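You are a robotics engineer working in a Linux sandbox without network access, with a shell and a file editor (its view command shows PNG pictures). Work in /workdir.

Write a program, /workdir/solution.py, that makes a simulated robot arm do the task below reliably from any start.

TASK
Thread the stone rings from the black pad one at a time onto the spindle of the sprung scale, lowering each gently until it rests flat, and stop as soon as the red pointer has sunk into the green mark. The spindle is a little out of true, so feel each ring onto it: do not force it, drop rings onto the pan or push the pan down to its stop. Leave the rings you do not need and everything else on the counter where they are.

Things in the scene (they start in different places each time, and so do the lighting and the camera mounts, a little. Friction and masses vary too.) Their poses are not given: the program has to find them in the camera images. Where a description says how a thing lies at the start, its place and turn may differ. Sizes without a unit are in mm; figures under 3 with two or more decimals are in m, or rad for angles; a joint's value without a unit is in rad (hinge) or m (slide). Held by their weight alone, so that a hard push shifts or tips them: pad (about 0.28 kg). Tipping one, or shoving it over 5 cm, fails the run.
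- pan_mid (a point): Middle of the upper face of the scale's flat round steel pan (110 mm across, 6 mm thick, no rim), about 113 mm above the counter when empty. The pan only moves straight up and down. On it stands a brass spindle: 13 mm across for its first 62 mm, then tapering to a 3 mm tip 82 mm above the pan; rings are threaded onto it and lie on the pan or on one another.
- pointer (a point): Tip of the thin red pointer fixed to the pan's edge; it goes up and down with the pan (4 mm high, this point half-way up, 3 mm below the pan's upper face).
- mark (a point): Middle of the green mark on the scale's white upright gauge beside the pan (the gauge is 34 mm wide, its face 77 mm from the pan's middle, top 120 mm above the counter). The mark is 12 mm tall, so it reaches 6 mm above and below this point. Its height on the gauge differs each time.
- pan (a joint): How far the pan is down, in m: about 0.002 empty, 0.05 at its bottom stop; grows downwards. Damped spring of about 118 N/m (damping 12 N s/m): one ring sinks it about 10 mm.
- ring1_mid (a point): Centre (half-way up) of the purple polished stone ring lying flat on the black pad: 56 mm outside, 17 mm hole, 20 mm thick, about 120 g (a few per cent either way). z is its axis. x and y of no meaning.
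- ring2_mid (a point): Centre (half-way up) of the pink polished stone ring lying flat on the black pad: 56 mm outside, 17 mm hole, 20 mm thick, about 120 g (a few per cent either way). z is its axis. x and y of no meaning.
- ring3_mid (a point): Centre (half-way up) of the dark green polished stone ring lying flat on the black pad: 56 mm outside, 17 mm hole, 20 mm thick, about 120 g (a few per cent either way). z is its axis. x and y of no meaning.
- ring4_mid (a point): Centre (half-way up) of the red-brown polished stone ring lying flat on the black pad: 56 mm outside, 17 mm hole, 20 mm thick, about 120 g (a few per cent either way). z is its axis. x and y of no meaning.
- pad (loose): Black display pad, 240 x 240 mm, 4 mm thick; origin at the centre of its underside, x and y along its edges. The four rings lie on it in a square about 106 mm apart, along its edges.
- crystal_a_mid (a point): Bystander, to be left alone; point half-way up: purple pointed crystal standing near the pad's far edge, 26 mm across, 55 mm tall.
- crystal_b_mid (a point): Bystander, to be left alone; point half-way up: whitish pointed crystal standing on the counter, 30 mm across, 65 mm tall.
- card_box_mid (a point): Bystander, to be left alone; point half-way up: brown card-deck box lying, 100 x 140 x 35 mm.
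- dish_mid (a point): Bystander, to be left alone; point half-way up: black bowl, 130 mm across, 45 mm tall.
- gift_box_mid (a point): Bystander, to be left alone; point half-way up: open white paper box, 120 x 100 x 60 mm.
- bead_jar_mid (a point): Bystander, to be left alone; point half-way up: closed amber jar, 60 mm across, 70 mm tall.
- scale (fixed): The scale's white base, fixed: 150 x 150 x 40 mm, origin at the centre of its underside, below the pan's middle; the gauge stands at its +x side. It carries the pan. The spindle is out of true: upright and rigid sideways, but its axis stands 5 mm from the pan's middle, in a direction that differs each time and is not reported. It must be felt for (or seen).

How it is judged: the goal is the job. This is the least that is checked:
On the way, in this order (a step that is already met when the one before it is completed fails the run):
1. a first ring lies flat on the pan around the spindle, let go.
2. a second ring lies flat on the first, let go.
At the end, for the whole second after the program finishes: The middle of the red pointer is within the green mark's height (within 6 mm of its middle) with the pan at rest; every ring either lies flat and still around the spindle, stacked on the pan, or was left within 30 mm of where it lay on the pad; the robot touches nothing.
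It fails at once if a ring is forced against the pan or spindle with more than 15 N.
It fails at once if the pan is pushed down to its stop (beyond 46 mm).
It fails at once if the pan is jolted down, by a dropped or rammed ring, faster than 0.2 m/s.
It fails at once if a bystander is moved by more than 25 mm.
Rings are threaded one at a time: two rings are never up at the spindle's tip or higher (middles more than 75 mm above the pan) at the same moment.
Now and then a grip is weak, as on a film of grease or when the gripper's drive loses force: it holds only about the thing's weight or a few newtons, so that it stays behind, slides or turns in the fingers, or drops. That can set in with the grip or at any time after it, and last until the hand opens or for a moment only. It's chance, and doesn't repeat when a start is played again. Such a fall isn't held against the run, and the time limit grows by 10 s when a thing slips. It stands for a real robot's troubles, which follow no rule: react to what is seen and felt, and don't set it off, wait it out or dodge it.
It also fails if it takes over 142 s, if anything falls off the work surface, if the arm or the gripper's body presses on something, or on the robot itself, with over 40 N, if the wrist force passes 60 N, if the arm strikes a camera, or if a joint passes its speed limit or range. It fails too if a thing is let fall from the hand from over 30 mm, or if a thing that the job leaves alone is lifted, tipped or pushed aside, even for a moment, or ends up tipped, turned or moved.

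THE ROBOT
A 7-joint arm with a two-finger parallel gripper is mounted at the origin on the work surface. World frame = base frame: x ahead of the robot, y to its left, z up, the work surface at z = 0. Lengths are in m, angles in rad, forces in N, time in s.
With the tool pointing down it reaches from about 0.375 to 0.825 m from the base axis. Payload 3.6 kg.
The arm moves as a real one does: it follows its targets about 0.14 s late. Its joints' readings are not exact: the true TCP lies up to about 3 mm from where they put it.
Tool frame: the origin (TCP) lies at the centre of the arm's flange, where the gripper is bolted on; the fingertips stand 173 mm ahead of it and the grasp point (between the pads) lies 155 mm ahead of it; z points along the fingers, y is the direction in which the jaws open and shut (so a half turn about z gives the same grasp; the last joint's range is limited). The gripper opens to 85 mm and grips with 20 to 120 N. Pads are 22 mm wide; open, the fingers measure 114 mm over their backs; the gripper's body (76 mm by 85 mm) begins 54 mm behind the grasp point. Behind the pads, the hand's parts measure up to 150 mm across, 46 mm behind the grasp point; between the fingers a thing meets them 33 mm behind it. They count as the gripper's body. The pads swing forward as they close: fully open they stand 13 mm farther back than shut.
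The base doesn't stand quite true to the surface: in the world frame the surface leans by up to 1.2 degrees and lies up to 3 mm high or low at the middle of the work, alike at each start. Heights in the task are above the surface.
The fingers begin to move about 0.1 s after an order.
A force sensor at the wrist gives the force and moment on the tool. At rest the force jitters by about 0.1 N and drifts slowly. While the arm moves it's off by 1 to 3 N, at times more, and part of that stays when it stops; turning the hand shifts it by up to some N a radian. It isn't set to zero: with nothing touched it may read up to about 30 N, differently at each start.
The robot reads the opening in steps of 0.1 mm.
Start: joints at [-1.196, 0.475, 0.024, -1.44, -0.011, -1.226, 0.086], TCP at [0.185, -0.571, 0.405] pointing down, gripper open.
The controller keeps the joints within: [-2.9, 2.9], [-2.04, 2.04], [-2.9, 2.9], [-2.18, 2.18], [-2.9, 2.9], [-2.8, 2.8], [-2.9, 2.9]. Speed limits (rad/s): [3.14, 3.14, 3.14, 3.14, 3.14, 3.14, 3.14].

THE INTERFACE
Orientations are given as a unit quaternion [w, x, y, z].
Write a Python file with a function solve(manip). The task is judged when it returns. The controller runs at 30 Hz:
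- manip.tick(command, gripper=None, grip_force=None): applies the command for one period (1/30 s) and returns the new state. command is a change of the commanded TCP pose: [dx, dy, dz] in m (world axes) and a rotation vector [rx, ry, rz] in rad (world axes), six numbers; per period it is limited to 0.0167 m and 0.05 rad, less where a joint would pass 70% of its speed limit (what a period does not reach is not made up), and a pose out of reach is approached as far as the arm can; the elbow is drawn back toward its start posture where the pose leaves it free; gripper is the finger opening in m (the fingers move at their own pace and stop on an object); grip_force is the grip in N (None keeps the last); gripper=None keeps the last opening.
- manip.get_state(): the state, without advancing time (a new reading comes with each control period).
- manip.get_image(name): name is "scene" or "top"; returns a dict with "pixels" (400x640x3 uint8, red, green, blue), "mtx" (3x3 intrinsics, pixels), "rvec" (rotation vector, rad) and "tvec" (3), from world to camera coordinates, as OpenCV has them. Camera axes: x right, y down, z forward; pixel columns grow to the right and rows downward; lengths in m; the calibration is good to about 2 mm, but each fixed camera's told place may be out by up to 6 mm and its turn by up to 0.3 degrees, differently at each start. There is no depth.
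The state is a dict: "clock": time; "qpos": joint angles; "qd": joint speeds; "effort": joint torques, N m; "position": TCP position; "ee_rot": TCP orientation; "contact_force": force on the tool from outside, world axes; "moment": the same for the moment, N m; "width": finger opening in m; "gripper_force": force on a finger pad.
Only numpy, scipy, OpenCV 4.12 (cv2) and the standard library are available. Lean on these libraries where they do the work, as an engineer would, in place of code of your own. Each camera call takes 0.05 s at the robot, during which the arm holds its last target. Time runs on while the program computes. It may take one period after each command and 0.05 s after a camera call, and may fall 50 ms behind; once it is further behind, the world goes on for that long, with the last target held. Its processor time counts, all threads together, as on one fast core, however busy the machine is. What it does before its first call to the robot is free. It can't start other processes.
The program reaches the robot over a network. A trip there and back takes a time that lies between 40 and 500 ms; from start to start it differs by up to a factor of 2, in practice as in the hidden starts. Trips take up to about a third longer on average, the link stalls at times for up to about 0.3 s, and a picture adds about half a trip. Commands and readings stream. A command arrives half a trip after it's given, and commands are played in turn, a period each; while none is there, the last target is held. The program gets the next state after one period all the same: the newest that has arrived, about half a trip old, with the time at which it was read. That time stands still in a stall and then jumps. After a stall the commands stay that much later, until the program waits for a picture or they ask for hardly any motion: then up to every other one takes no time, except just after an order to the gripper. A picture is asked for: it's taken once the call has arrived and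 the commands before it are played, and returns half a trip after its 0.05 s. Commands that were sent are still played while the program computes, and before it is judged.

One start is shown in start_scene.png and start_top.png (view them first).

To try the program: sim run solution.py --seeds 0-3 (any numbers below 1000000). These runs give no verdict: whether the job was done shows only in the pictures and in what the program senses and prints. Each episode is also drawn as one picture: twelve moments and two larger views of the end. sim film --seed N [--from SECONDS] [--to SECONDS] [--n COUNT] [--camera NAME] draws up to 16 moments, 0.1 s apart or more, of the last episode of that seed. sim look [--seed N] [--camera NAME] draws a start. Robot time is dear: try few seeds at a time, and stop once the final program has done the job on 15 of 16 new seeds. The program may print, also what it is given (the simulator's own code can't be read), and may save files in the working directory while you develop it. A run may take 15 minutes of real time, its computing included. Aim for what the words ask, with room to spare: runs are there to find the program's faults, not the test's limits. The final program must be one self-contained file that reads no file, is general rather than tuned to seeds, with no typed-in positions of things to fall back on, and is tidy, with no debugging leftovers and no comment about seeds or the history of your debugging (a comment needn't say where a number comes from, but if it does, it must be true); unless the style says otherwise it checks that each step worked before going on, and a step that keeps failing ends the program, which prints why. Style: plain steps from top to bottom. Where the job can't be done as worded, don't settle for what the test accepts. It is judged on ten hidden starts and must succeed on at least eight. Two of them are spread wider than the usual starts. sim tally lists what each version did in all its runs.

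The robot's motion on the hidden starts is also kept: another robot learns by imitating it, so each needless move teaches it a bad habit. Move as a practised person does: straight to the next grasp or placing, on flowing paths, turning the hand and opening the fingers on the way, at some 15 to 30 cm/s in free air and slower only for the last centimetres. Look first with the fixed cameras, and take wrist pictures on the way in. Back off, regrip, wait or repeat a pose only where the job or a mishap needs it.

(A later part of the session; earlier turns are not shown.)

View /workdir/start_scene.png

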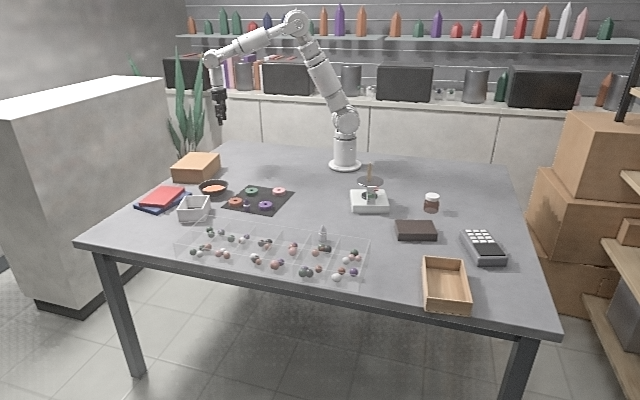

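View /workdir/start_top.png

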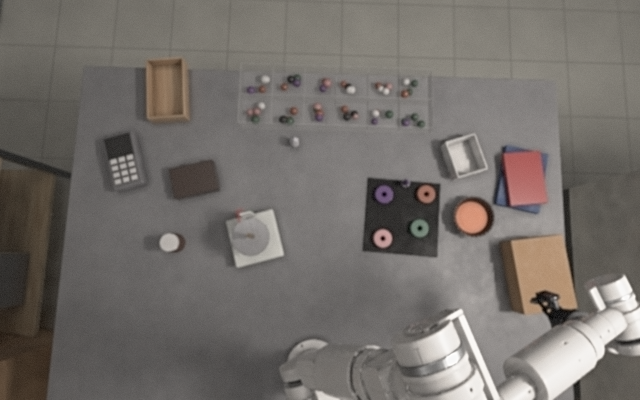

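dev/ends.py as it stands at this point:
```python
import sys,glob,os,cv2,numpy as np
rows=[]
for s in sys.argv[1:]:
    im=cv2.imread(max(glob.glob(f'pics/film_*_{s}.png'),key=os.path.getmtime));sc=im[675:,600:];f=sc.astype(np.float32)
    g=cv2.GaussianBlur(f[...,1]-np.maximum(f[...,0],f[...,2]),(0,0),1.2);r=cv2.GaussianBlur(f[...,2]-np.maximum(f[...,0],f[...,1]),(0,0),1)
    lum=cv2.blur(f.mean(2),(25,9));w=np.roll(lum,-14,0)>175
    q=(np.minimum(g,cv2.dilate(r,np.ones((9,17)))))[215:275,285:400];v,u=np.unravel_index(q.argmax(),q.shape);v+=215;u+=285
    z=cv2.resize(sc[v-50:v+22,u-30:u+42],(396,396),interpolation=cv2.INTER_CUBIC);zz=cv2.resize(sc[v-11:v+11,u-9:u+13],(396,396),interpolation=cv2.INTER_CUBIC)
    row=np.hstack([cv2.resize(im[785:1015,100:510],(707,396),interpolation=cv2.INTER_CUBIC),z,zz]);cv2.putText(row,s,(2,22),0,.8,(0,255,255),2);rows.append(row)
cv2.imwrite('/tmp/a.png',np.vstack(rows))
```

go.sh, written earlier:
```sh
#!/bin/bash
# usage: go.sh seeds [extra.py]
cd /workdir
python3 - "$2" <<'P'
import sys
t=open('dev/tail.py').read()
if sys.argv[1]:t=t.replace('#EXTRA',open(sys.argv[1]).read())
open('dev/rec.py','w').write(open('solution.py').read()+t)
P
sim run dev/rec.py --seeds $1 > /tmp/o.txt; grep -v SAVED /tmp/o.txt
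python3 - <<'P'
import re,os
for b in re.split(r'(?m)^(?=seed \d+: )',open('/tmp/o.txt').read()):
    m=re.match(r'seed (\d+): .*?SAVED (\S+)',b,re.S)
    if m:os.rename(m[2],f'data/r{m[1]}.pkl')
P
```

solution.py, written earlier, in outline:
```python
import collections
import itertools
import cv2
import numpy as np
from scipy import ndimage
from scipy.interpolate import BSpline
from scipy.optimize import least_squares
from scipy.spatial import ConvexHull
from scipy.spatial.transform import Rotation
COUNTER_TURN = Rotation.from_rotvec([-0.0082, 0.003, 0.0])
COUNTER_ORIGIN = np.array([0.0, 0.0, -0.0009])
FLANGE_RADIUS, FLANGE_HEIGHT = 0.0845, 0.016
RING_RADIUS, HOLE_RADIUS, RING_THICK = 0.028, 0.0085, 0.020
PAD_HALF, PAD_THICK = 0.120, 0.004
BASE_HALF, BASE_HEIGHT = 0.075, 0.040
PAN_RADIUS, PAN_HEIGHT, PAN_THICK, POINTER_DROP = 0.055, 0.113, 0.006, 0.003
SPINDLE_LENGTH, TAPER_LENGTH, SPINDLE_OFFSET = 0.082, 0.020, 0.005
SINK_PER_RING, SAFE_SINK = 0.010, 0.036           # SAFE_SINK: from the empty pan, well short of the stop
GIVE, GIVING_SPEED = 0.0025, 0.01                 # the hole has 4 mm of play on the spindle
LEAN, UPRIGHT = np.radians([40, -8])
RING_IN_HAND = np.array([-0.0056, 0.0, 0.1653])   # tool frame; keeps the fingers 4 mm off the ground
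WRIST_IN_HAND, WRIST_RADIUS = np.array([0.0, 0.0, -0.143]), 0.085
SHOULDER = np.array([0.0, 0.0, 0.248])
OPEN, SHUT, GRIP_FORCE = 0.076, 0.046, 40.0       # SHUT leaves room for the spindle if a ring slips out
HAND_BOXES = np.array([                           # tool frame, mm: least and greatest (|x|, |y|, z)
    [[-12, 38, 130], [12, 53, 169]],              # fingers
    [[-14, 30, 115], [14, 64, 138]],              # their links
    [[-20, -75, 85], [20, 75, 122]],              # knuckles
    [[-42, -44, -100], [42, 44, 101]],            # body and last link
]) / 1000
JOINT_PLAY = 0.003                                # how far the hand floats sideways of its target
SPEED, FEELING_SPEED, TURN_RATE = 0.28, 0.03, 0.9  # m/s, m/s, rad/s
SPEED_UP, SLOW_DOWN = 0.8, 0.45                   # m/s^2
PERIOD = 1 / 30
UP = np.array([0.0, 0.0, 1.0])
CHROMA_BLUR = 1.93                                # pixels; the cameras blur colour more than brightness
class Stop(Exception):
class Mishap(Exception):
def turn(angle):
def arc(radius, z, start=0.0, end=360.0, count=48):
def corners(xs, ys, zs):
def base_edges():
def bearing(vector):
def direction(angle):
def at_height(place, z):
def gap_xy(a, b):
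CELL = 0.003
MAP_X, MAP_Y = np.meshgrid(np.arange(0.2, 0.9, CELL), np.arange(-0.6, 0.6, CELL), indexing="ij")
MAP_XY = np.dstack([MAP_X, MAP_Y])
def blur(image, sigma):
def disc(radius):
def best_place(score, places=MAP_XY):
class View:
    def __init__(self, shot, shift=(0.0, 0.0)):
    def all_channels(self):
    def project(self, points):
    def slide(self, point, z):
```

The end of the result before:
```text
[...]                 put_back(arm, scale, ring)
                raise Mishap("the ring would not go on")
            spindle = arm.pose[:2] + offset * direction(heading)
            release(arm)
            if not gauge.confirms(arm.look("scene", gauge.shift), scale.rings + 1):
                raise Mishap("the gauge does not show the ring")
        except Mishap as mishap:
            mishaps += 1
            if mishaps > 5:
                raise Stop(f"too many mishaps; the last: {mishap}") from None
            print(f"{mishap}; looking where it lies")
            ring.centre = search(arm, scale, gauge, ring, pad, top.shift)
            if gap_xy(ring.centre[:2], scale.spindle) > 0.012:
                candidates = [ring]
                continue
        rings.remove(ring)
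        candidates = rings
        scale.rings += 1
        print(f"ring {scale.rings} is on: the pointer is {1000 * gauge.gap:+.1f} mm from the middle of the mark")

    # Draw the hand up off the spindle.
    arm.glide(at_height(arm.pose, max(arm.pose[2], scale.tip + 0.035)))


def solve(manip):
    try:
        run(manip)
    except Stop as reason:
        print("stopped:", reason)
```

```bash
cd /workdir && cat >> dev/ends.py <<'P'
im=cv2.imread('/tmp/a.png');cv2.imwrite('/tmp/a.png',cv2.resize(im,None,fx=.8,fy=.8,interpolation=cv2.INTER_AREA))
P
sim run solution.py --seeds 108-111 | grep -v drawn; python3 dev/ends.py 108 109 110 111
```

View /tmp/a.png

```text
seed 108: ran (35.4 s, 0.25 s of it while the program computed)
  peaks (forces smoothed over 0.04 s; joint_speed as a share of its limit): {'wrist_N': 8.55, 'joint_speed': 0.41}
  printed:
    empty pan: the pointer is +25.1 mm from the middle of the mark
    ring 1 is on: the pointer is +15.2 mm from the middle of the mark
    ring 2 is on: the pointer is +5.2 mm from the middle of the mark
    ring 3 is on: the pointer is -4.4 mm from the middle of the mark
seed 109: ran (36.21 s, 0.14 s of it while the program computed)
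  peaks (forces smoothed over 0.04 s; joint_speed as a share of its limit): {'wrist_N': 7.05, 'joint_speed': 0.35}
  printed:
    empty pan: the pointer is +31.0 mm from the middle of the mark
    ring 1 is on: the pointer is +21.0 mm from the middle of the mark
    ring 2 is on: the pointer is +11.0 mm from the middle of the mark
    ring 3 is on: the pointer is +1.0 mm from the middle of the mark
seed 110: ran (35.6 s, 0.28 s of it while the program computed)
  peaks (forces smoothed over 0.04 s; joint_speed as a share of its limit): {'wrist_N': 6.95, 'joint_speed': 0.41}
  printed:
    empty pan: the pointer is +32.1 mm from the middle of the mark
    ring 1 is on: the pointer is +22.1 mm from the middle of the mark
    ring 2 is on: the pointer is +12.1 mm from the middle of the mark
    ring 3 is on: the pointer is +2.1 mm from the middle of the mark
seed 111: ran (23.39 s, 0.24 s of it while the program computed)
  peaks (forces smoothed over 0.04 s; joint_speed as a share of its limit): {'wrist_N': 11.25, 'joint_speed': 0.46}
  printed:
    empty pan: the pointer is +19.4 mm from the middle of the mark
    ring 1 is on: the pointer is +9.4 mm from the middle of the mark
    ring 2 is on: the pointer is -0.4 mm from the middle of the mark
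4 run
```

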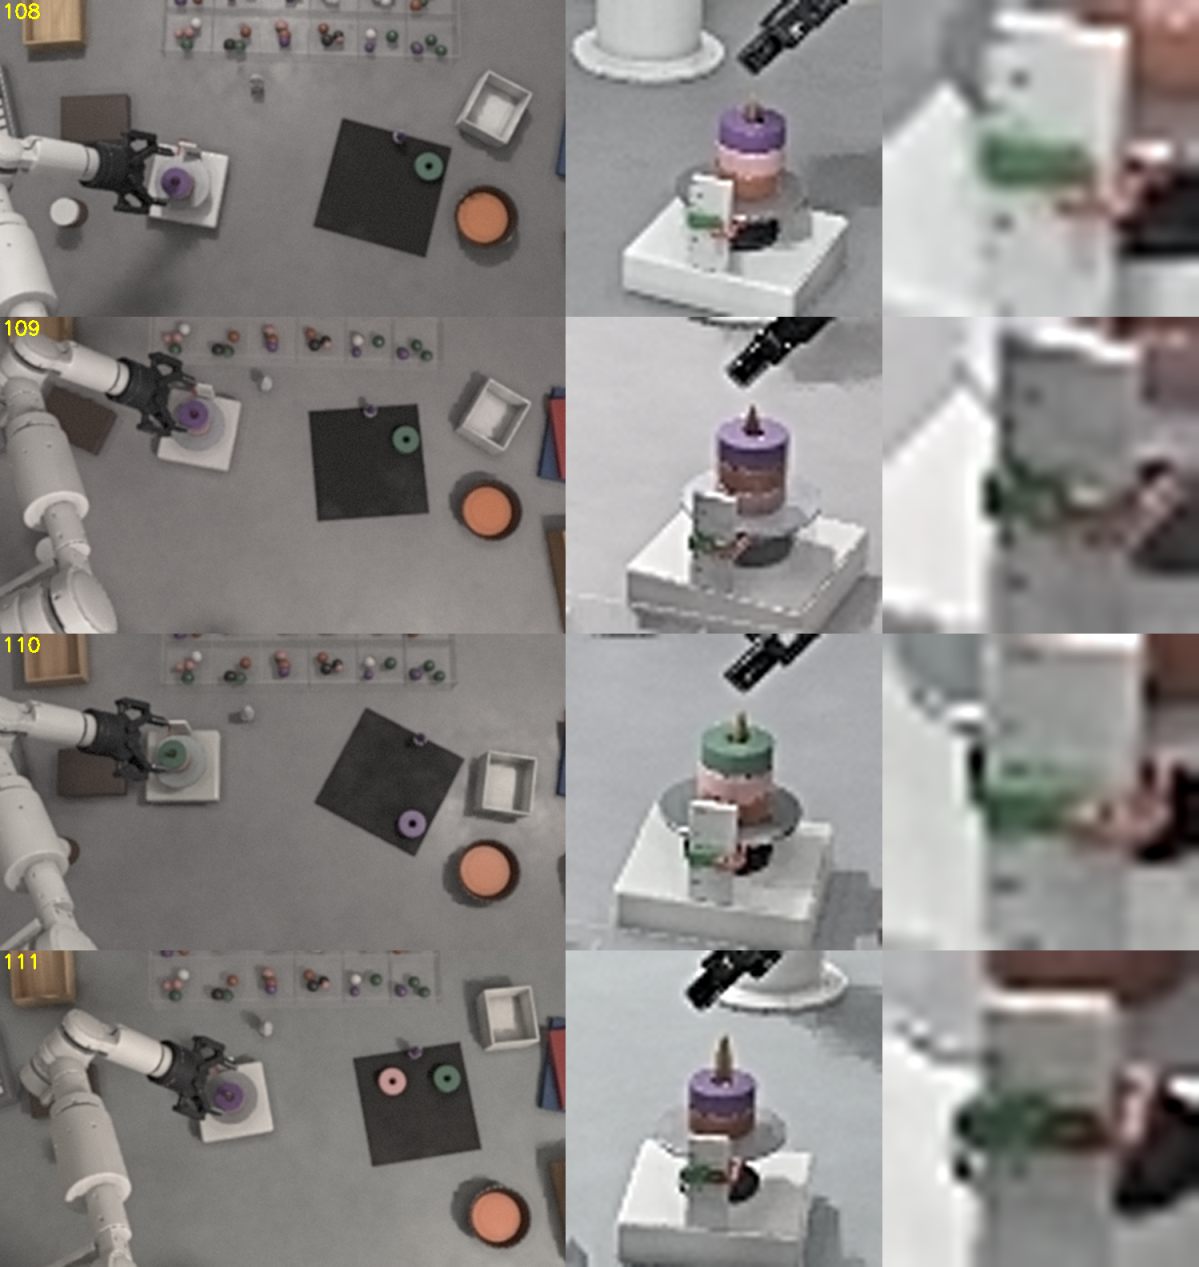

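```bash
cd /workdir && sim run solution.py --seeds 112-115 | grep -v drawn; python3 dev/ends.py 112 113 114 115
```

View /tmp/a.png

```text
seed 112: ran (26.49 s, 0.45 s of it while the program computed)
  peaks (forces smoothed over 0.04 s; joint_speed as a share of its limit): {'wrist_N': 7.48, 'joint_speed': 0.4}
  printed:
    empty pan: the pointer is +18.0 mm from the middle of the mark
    ring 1 is on: the pointer is +7.8 mm from the middle of the mark
    ring 2 is on: the pointer is -2.2 mm from the middle of the mark
seed 113: ran (26.32 s, 0.27 s of it while the program computed)
  peaks (forces smoothed over 0.04 s; joint_speed as a share of its limit): {'wrist_N': 8.24, 'joint_speed': 0.38}
  printed:
    empty pan: the pointer is +24.4 mm from the middle of the mark
    ring 1 is on: the pointer is +14.7 mm from the middle of the mark
    ring 2 is on: the pointer is +4.8 mm from the middle of the mark
seed 114: ran (32.42 s, 0.33 s of it while the program computed)
  peaks (forces smoothed over 0.04 s; joint_speed as a share of its limit): {'wrist_N': 11.39, 'joint_speed': 0.55}
  printed:
    empty pan: the pointer is +25.7 mm from the middle of the mark
    ring 1 is on: the pointer is +15.7 mm from the middle of the mark
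    ring 2 is on: the pointer is +5.3 mm from the middle of the mark
    ring 3 is on: the pointer is -4.3 mm from the middle of the mark
seed 115: ran (27.54 s, 0.23 s of it while the program computed)
  peaks (forces smoothed over 0.04 s; joint_speed as a share of its limit): {'wrist_N': 13.85, 'joint_speed': 0.55}
  printed:
    empty pan: the pointer is +23.4 mm from the middle of the mark
    ring 1 is on: the pointer is +14.2 mm from the middle of the mark
    ring 2 is on: the pointer is +4.7 mm from the middle of the mark
4 run
```

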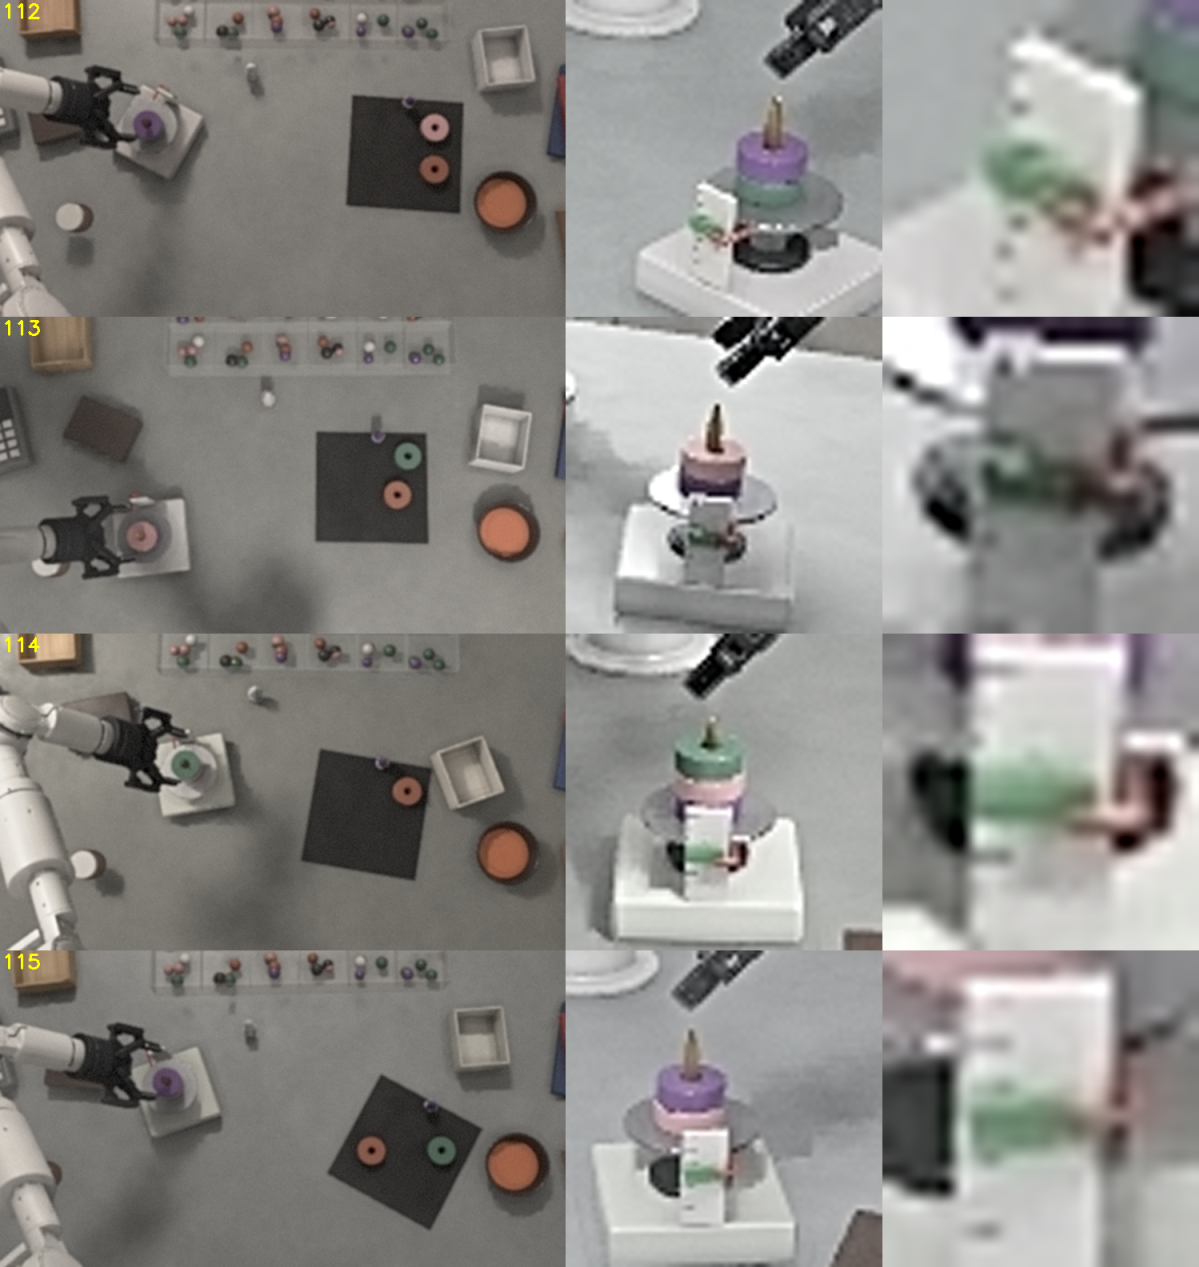

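```bash
cd /workdir && cat > dev/t22.py <<'P'
import sys,pickle;sys.path[:0]=['.','dev']
from solution import *
np.set_printoptions(precision=2,suppress=True,linewidth=220)
A=[];B=[]
for s in range(20):
    P=pickle.load(open(f'data/s{s}.pkl','rb'));t0=View(P['top'][0]);aim_at_robot_base(t0);sc=Scale(t0,View(P['scene'][0]))
    G=[Gauge(View(p),sc) for p in P['scene'][:4]];a=1e3*np.array([[g.mark,*g.empty_heights,g.gap] for g in G]);A.append(a.var(0,ddof=1));B.append(a.mean(0))
print(len(P['scene']),'frame noise mark/ptr/rim/gap',np.sqrt(np.mean(A,0)));B=np.array(B);print('mean',B.mean(0),'sd',B.std(0));print(np.sort(B[:,3]).round(1));print(np.sort(B[:,0]).round(1))
for s in (1,2,3,4,5,6,7,8,9,20,107):
    R=pickle.load(open(f'data/r{s}.pkl','rb'));top=View(R['pics'][0][2]);aim_at_robot_base(top);S=[p[2] for p in R['pics'] if p[0]=='scene'];scene=View(S[0]);sc=Scale(top,scene);g=Gauge(scene,sc);o=[g.mark]
    for n,p in enumerate(S[1:3]):
        m=g.misfit_in(View(p,g.shift));f=refine(lambda x:m([*g.fit[:2],*x]),g.fit[2:]-[0.01*(n+1),0]);o.append(f[1]+g.fit[1])
    print(s,1e3*np.array(o))
P
python3 dev/t22.py
```

```text
1 frame noise mark/ptr/rim/gap [nan nan nan nan]
mean [ 87.34 111.32 111.39  24.01] sd [3.58 1.23 1.35 3.99]
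[17.3 19.5 20.2 21.1 21.3 21.5 21.6 21.8 22.4 22.5 22.5 23.3 23.8 26.2 26.7 26.7 28.8 28.8 32.  32.4]
[80.  80.1 81.9 84.  85.4 86.  86.3 87.4 87.5 87.6 88.3 88.3 88.8 89.4 89.5 89.5 89.9 91.  91.6 94.3]
1 [81.78 80.62 80.65]
2 [83.84 83.22 83.24]
3 [87.68 87.29 86.37]
4 [89.63 89.73 88.89]
5 [84.79 84.51 84.28]
6 [89.63 88.64 89.08]
7 [79.98 79.96 79.68]
8 [86.17 85.74 85.71]
9 [90.95 89.26 89.01]
20 [81.65 81.64 81.18]
107 [84.75 85.02 84.89]
/workdir/dev/t22.py:7: RuntimeWarning: Degrees of freedom <= 0 for slice
  G=[Gauge(View(p),sc) for p in P['scene'][:4]];a=1e3*np.array([[g.mark,*g.empty_heights,g.gap] for g in G]);A.append(a.var(0,ddof=1));B.append(a.mean(0))
numpy/_core/_methods.py:211: RuntimeWarning: invalid value encountered in divide
  ret = um.true_divide(
```

```bash
cd /workdir && sim run solution.py --seeds 116-119 | grep -v drawn; python3 dev/ends.py 116 117 118 119
```

View /tmp/a.png

```text
seed 116: ran (37.02 s, 0.45 s of it while the program computed)
  peaks (forces smoothed over 0.04 s; joint_speed as a share of its limit): {'wrist_N': 7.55, 'joint_speed': 0.48}
  printed:
    empty pan: the pointer is +27.2 mm from the middle of the mark
    ring 1 is on: the pointer is +17.1 mm from the middle of the mark
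    ring 2 is on: the pointer is +7.1 mm from the middle of the mark
    ring 3 is on: the pointer is -2.9 mm from the middle of the mark
seed 117: ran (25.52 s, 0.29 s of it while the program computed)
  peaks (forces smoothed over 0.04 s; joint_speed as a share of its limit): {'wrist_N': 14.02, 'joint_speed': 0.4}
  printed:
    empty pan: the pointer is +23.6 mm from the middle of the mark
    ring 1 is on: the pointer is +13.5 mm from the middle of the mark
    ring 2 is on: the pointer is +3.7 mm from the middle of the mark
seed 118: ran (25.34 s, 0.22 s of it while the program computed)
  peaks (forces smoothed over 0.04 s; joint_speed as a share of its limit): {'wrist_N': 6.19, 'joint_speed': 0.3}
  printed:
    empty pan: the pointer is +22.6 mm from the middle of the mark
    ring 1 is on: the pointer is +13.5 mm from the middle of the mark
    ring 2 is on: the pointer is +4.3 mm from the middle of the mark
seed 119: ran (26.02 s, 0.23 s of it while the program computed)
  peaks (forces smoothed over 0.04 s; joint_speed as a share of its limit): {'wrist_N': 8.94, 'joint_speed': 0.41}
  printed:
    empty pan: the pointer is +24.4 mm from the middle of the mark
    ring 1 is on: the pointer is +14.4 mm from the middle of the mark
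    ring 2 is on: the pointer is +4.5 mm from the middle of the mark
4 run
```

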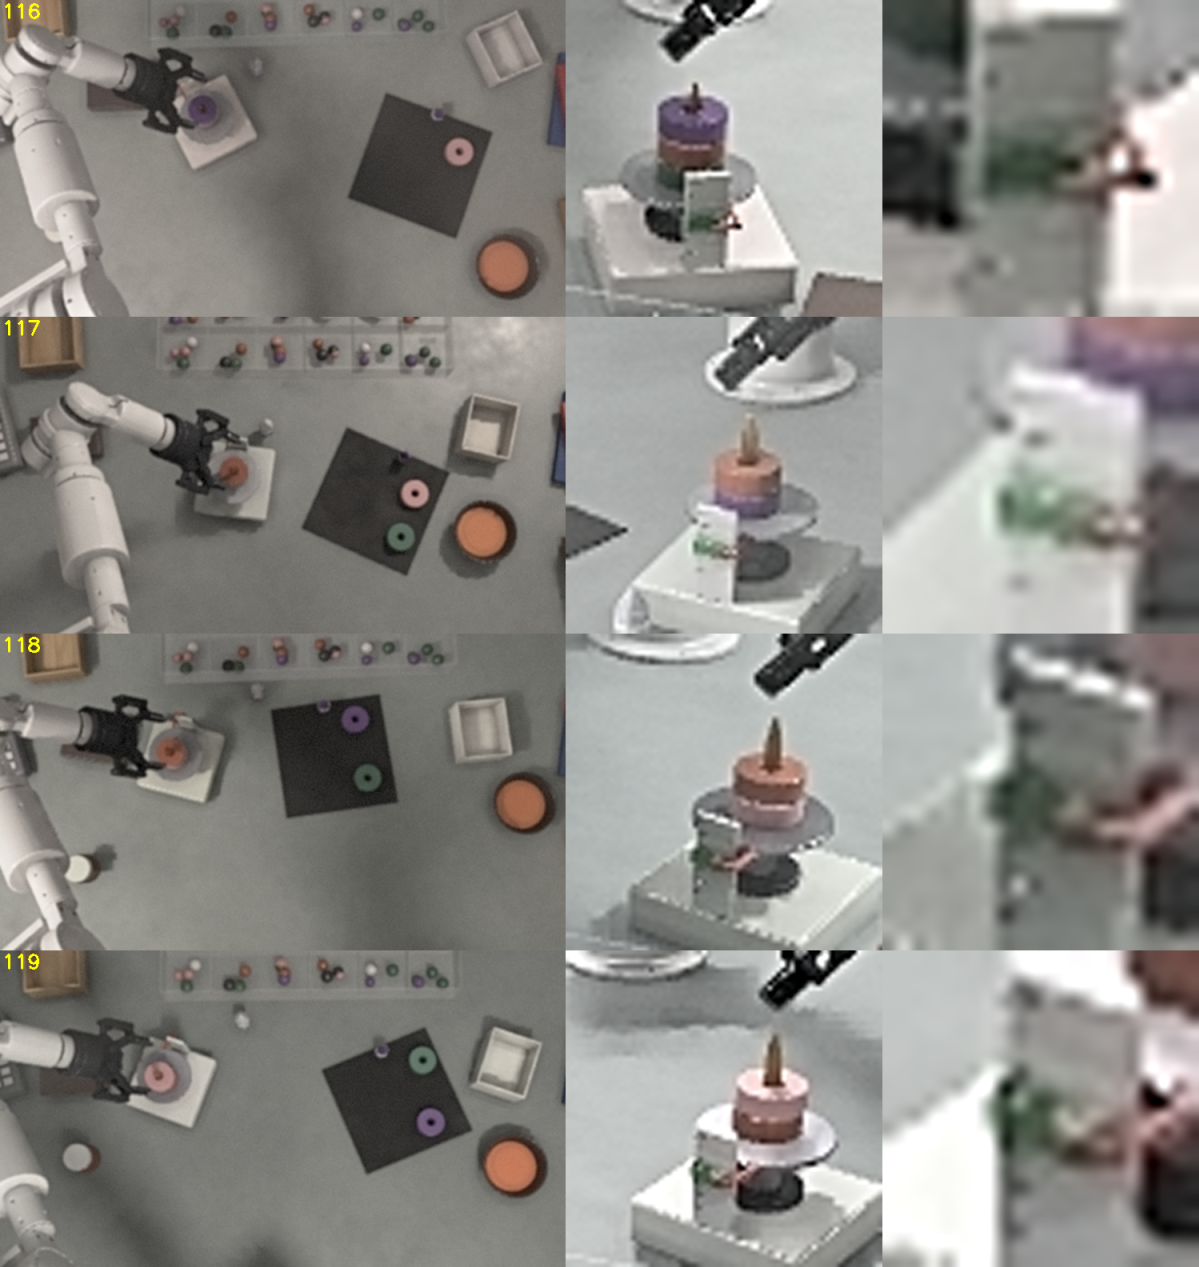

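```bash
cd /workdir && sim run solution.py --seeds 120-123 | grep -v drawn; python3 dev/ends.py 120 121 122 123
```

View /tmp/a.png

```bash
cd /workdir && for s in 115 117; do dev/go.sh $s | grep -v drawn; done; python3 dev/sum.py 115 117; python3 - <<'P'
import pickle,numpy as np
from scipy import ndimage
for s in (115,117):
    L=pickle.load(open(f'data/r{s}.pkl','rb'))['log'];F=np.array([l['contact_force'] for l in L]);F-=F[0];n=np.linalg.norm(ndimage.uniform_filter1d(F,2,axis=0),axis=1);z=np.array([l['place'][2] for l in L])
    print(s,'peak with the hand at the pad',n[z<0.03].max().round(1),'elsewhere',n[z>=0.03].max().round(1))
P
```

```text
seed 120: ran (34.4 s, 0.32 s of it while the program computed)
  peaks (forces smoothed over 0.04 s; joint_speed as a share of its limit): {'wrist_N': 8.51, 'joint_speed': 0.36}
  printed:
    empty pan: the pointer is +25.7 mm from the middle of the mark
    ring 1 is on: the pointer is +15.6 mm from the middle of the mark
    ring 2 is on: the pointer is +5.5 mm from the middle of the mark
    ring 3 is on: the pointer is -4.5 mm from the middle of the mark
seed 121: ran (23.21 s, 0.3 s of it while the program computed)
  peaks (forces smoothed over 0.04 s; joint_speed as a share of its limit): {'wrist_N': 11.38, 'joint_speed': 0.54}
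  printed:
    empty pan: the pointer is +24.9 mm from the middle of the mark
    ring 1 is on: the pointer is +14.6 mm from the middle of the mark
    ring 2 is on: the pointer is +4.6 mm from the middle of the mark
seed 122: ran (22.69 s, 0.23 s of it while the program computed)
  peaks (forces smoothed over 0.04 s; joint_speed as a share of its limit): {'wrist_N': 6.4, 'joint_speed': 0.33}
  printed:
    empty pan: the pointer is +19.9 mm from the middle of the mark
    ring 1 is on: the pointer is +11.0 mm from the middle of the mark
    ring 2 is on: the pointer is +1.0 mm from the middle of the mark
seed 123: ran (24.16 s, 0.28 s of it while the program computed)
  peaks (forces smoothed over 0.04 s; joint_speed as a share of its limit): {'wrist_N': 6.92, 'joint_speed': 0.44}
  printed:
    empty pan: the pointer is +17.4 mm from the middle of the mark
    ring 1 is on: the pointer is +8.0 mm from the middle of the mark
    ring 2 is on: the pointer is -2.2 mm from the middle of the mark
4 run
```

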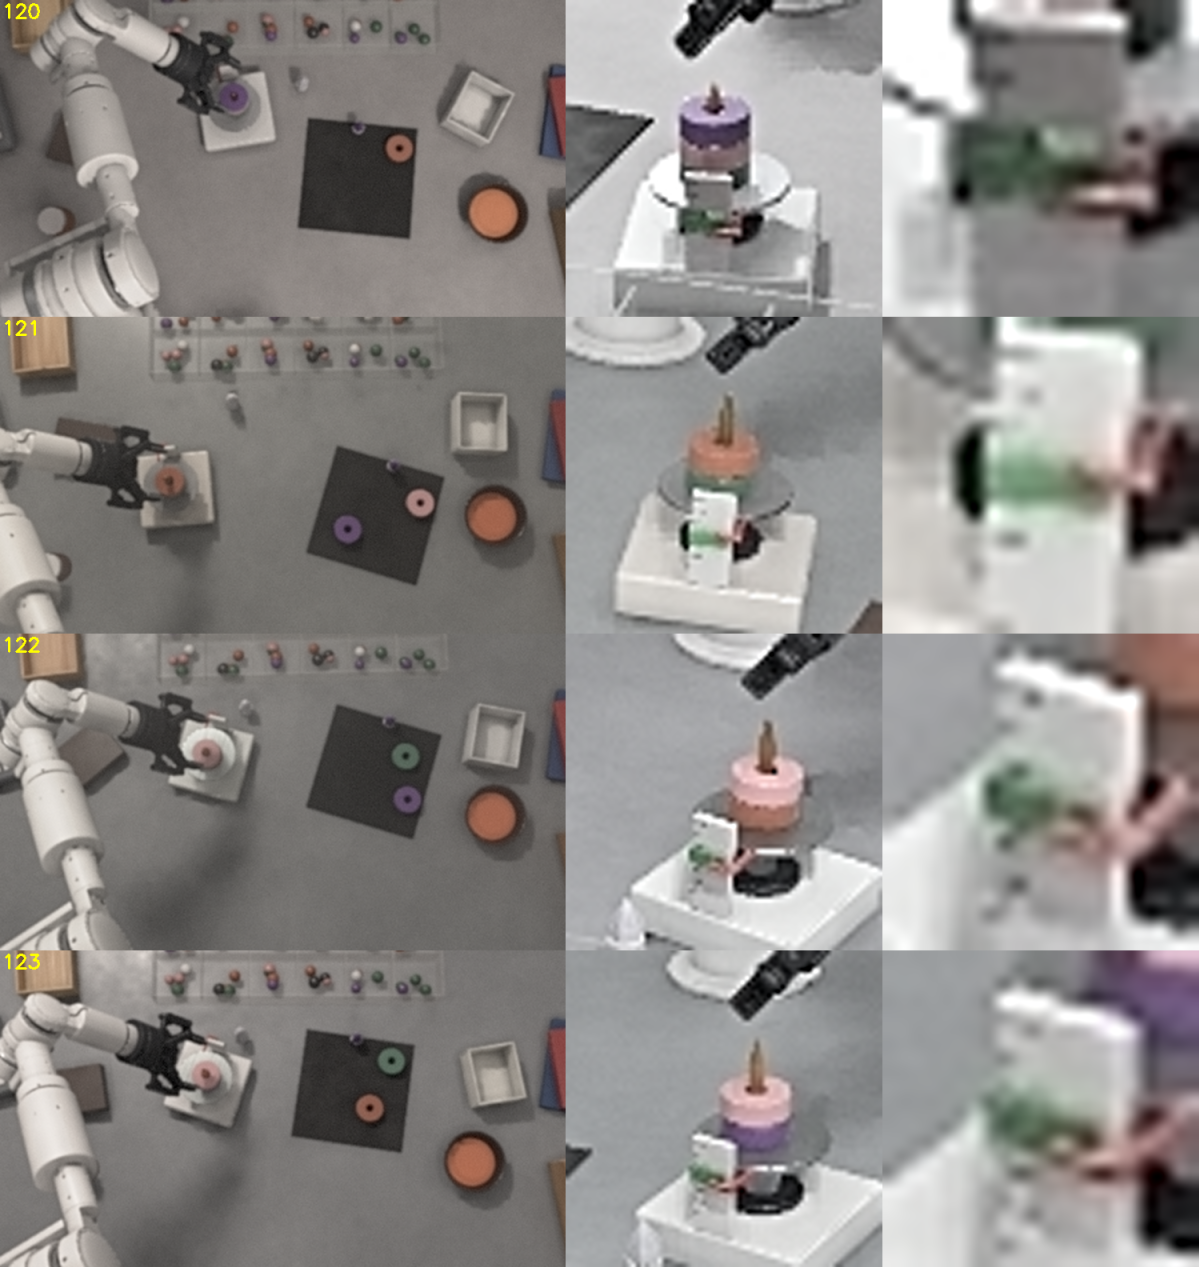

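```text
seed 115: ran (28.37 s, 0.32 s of it while the program computed)
  peaks (forces smoothed over 0.04 s; joint_speed as a share of its limit): {'wrist_N': 15.6, 'joint_speed': 0.55}
  printed:
    empty pan: the pointer is +23.4 mm from the middle of the mark
    ring 1 is on: the pointer is +14.4 mm from the middle of the mark
    ring 2 is on: the pointer is +4.8 mm from the middle of the mark
1 run
seed 117: ran (25.32 s, 0.52 s of it while the program computed)
  peaks (forces smoothed over 0.04 s; joint_speed as a share of its limit): {'wrist_N': 13.19, 'joint_speed': 0.4}
  printed:
    empty pan: the pointer is +23.6 mm from the middle of the mark
    ring 1 is on: the pointer is +13.5 mm from the middle of the mark
    ring 2 is on: the pointer is +3.7 mm from the middle of the mark
1 run
== seed 115 q4 -2.09 q7 2.65
  grip t=5.7 slack 1.1 z 16.8 w 54.4 | feel True 3.8s moved [0. 0.] peak 0.5 F 1.6 end z 122/115
  grip t=17.5 slack -0.5 z 14.0 w 54.7 | feel True 4.1s moved [ 1.8 -2.8] peak 1.2 F 1.4 end z 131/125
== seed 117 q4 -1.78 q7 2.61
  grip t=6.0 slack 2.3 z 17.1 w 54.7 | feel True 3.4s moved [0. 0.] peak 0.7 F 1.0 end z 123/115
  grip t=15.9 slack -0.2 z 13.6 w 54.9 | feel True 3.3s moved [0. 0.] peak 0.7 F 1.3 end z 129/125
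115 peak with the hand at the pad 16.2 elsewhere 4.7
117 peak with the hand at the pad 15.0 elsewhere 4.4
```

```bash
cd /workdir && sim tally; grep -n -i -E "seed|debug|todo|open\(|pickle" solution.py; wc -l solution.py
```

```text
versions 1-3: 21 runs
version 4, dev/rec.py: 1 runs, on seeds 1; peak wrist force 14 N, highest fall 0 mm, largest shift of a thing to be left alone 0 mm
version 5, dev/rec.py: 1 runs, on seeds 1; peak wrist force 6 N, highest fall 0 mm, largest shift of a thing to be left alone 0 mm
version 6, dev/rec.py: 4 runs, on seeds 2-5; peak wrist force 13 N, highest fall 0 mm, largest shift of a thing to be left alone 0 mm
version 7, dev/rec.py: 4 runs, on seeds 6-9; peak wrist force 12 N, highest fall 0 mm, largest shift of a thing to be left alone 0 mm
version 8, dev/rec.py: 1 runs, on seeds 20; peak wrist force 11 N, highest fall 167 mm, largest shift of a thing to be left alone 0 mm
version 9, dev/rec.py: 2 runs, on seeds 21-22; peak wrist force 18 N, highest fall 126 mm, largest shift of a thing to be left alone 0 mm
version 10, dev/rec.py: 1 runs, on seeds 21; peak wrist force 8 N, highest fall 42 mm, largest shift of a thing to be left alone 0 mm
version 11, dev/rec.py: 1 runs, on seeds 21; peak wrist force 16 N, highest fall 116 mm, largest shift of a thing to be left alone 0 mm
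version 12, solution.py: 8 runs, on seeds 100-107; peak wrist force 14 N, highest fall 0 mm, largest shift of a thing to be left alone 0 mm
version 13, dev/rec.py: 1 runs, on seeds 107; peak wrist force 14 N, highest fall 0 mm, largest shift of a thing to be left alone 0 mm
version 14, solution.py as it stands: 16 runs, on seeds 108-123; peak wrist force 14 N, highest fall 0 mm, largest shift of a thing to be left alone 0 mm
version 15, dev/rec.py: 2 runs, on seeds 115,117; peak wrist force 16 N, highest fall 0 mm, largest shift of a thing to be left alone 0 mm
832 solution.py
```

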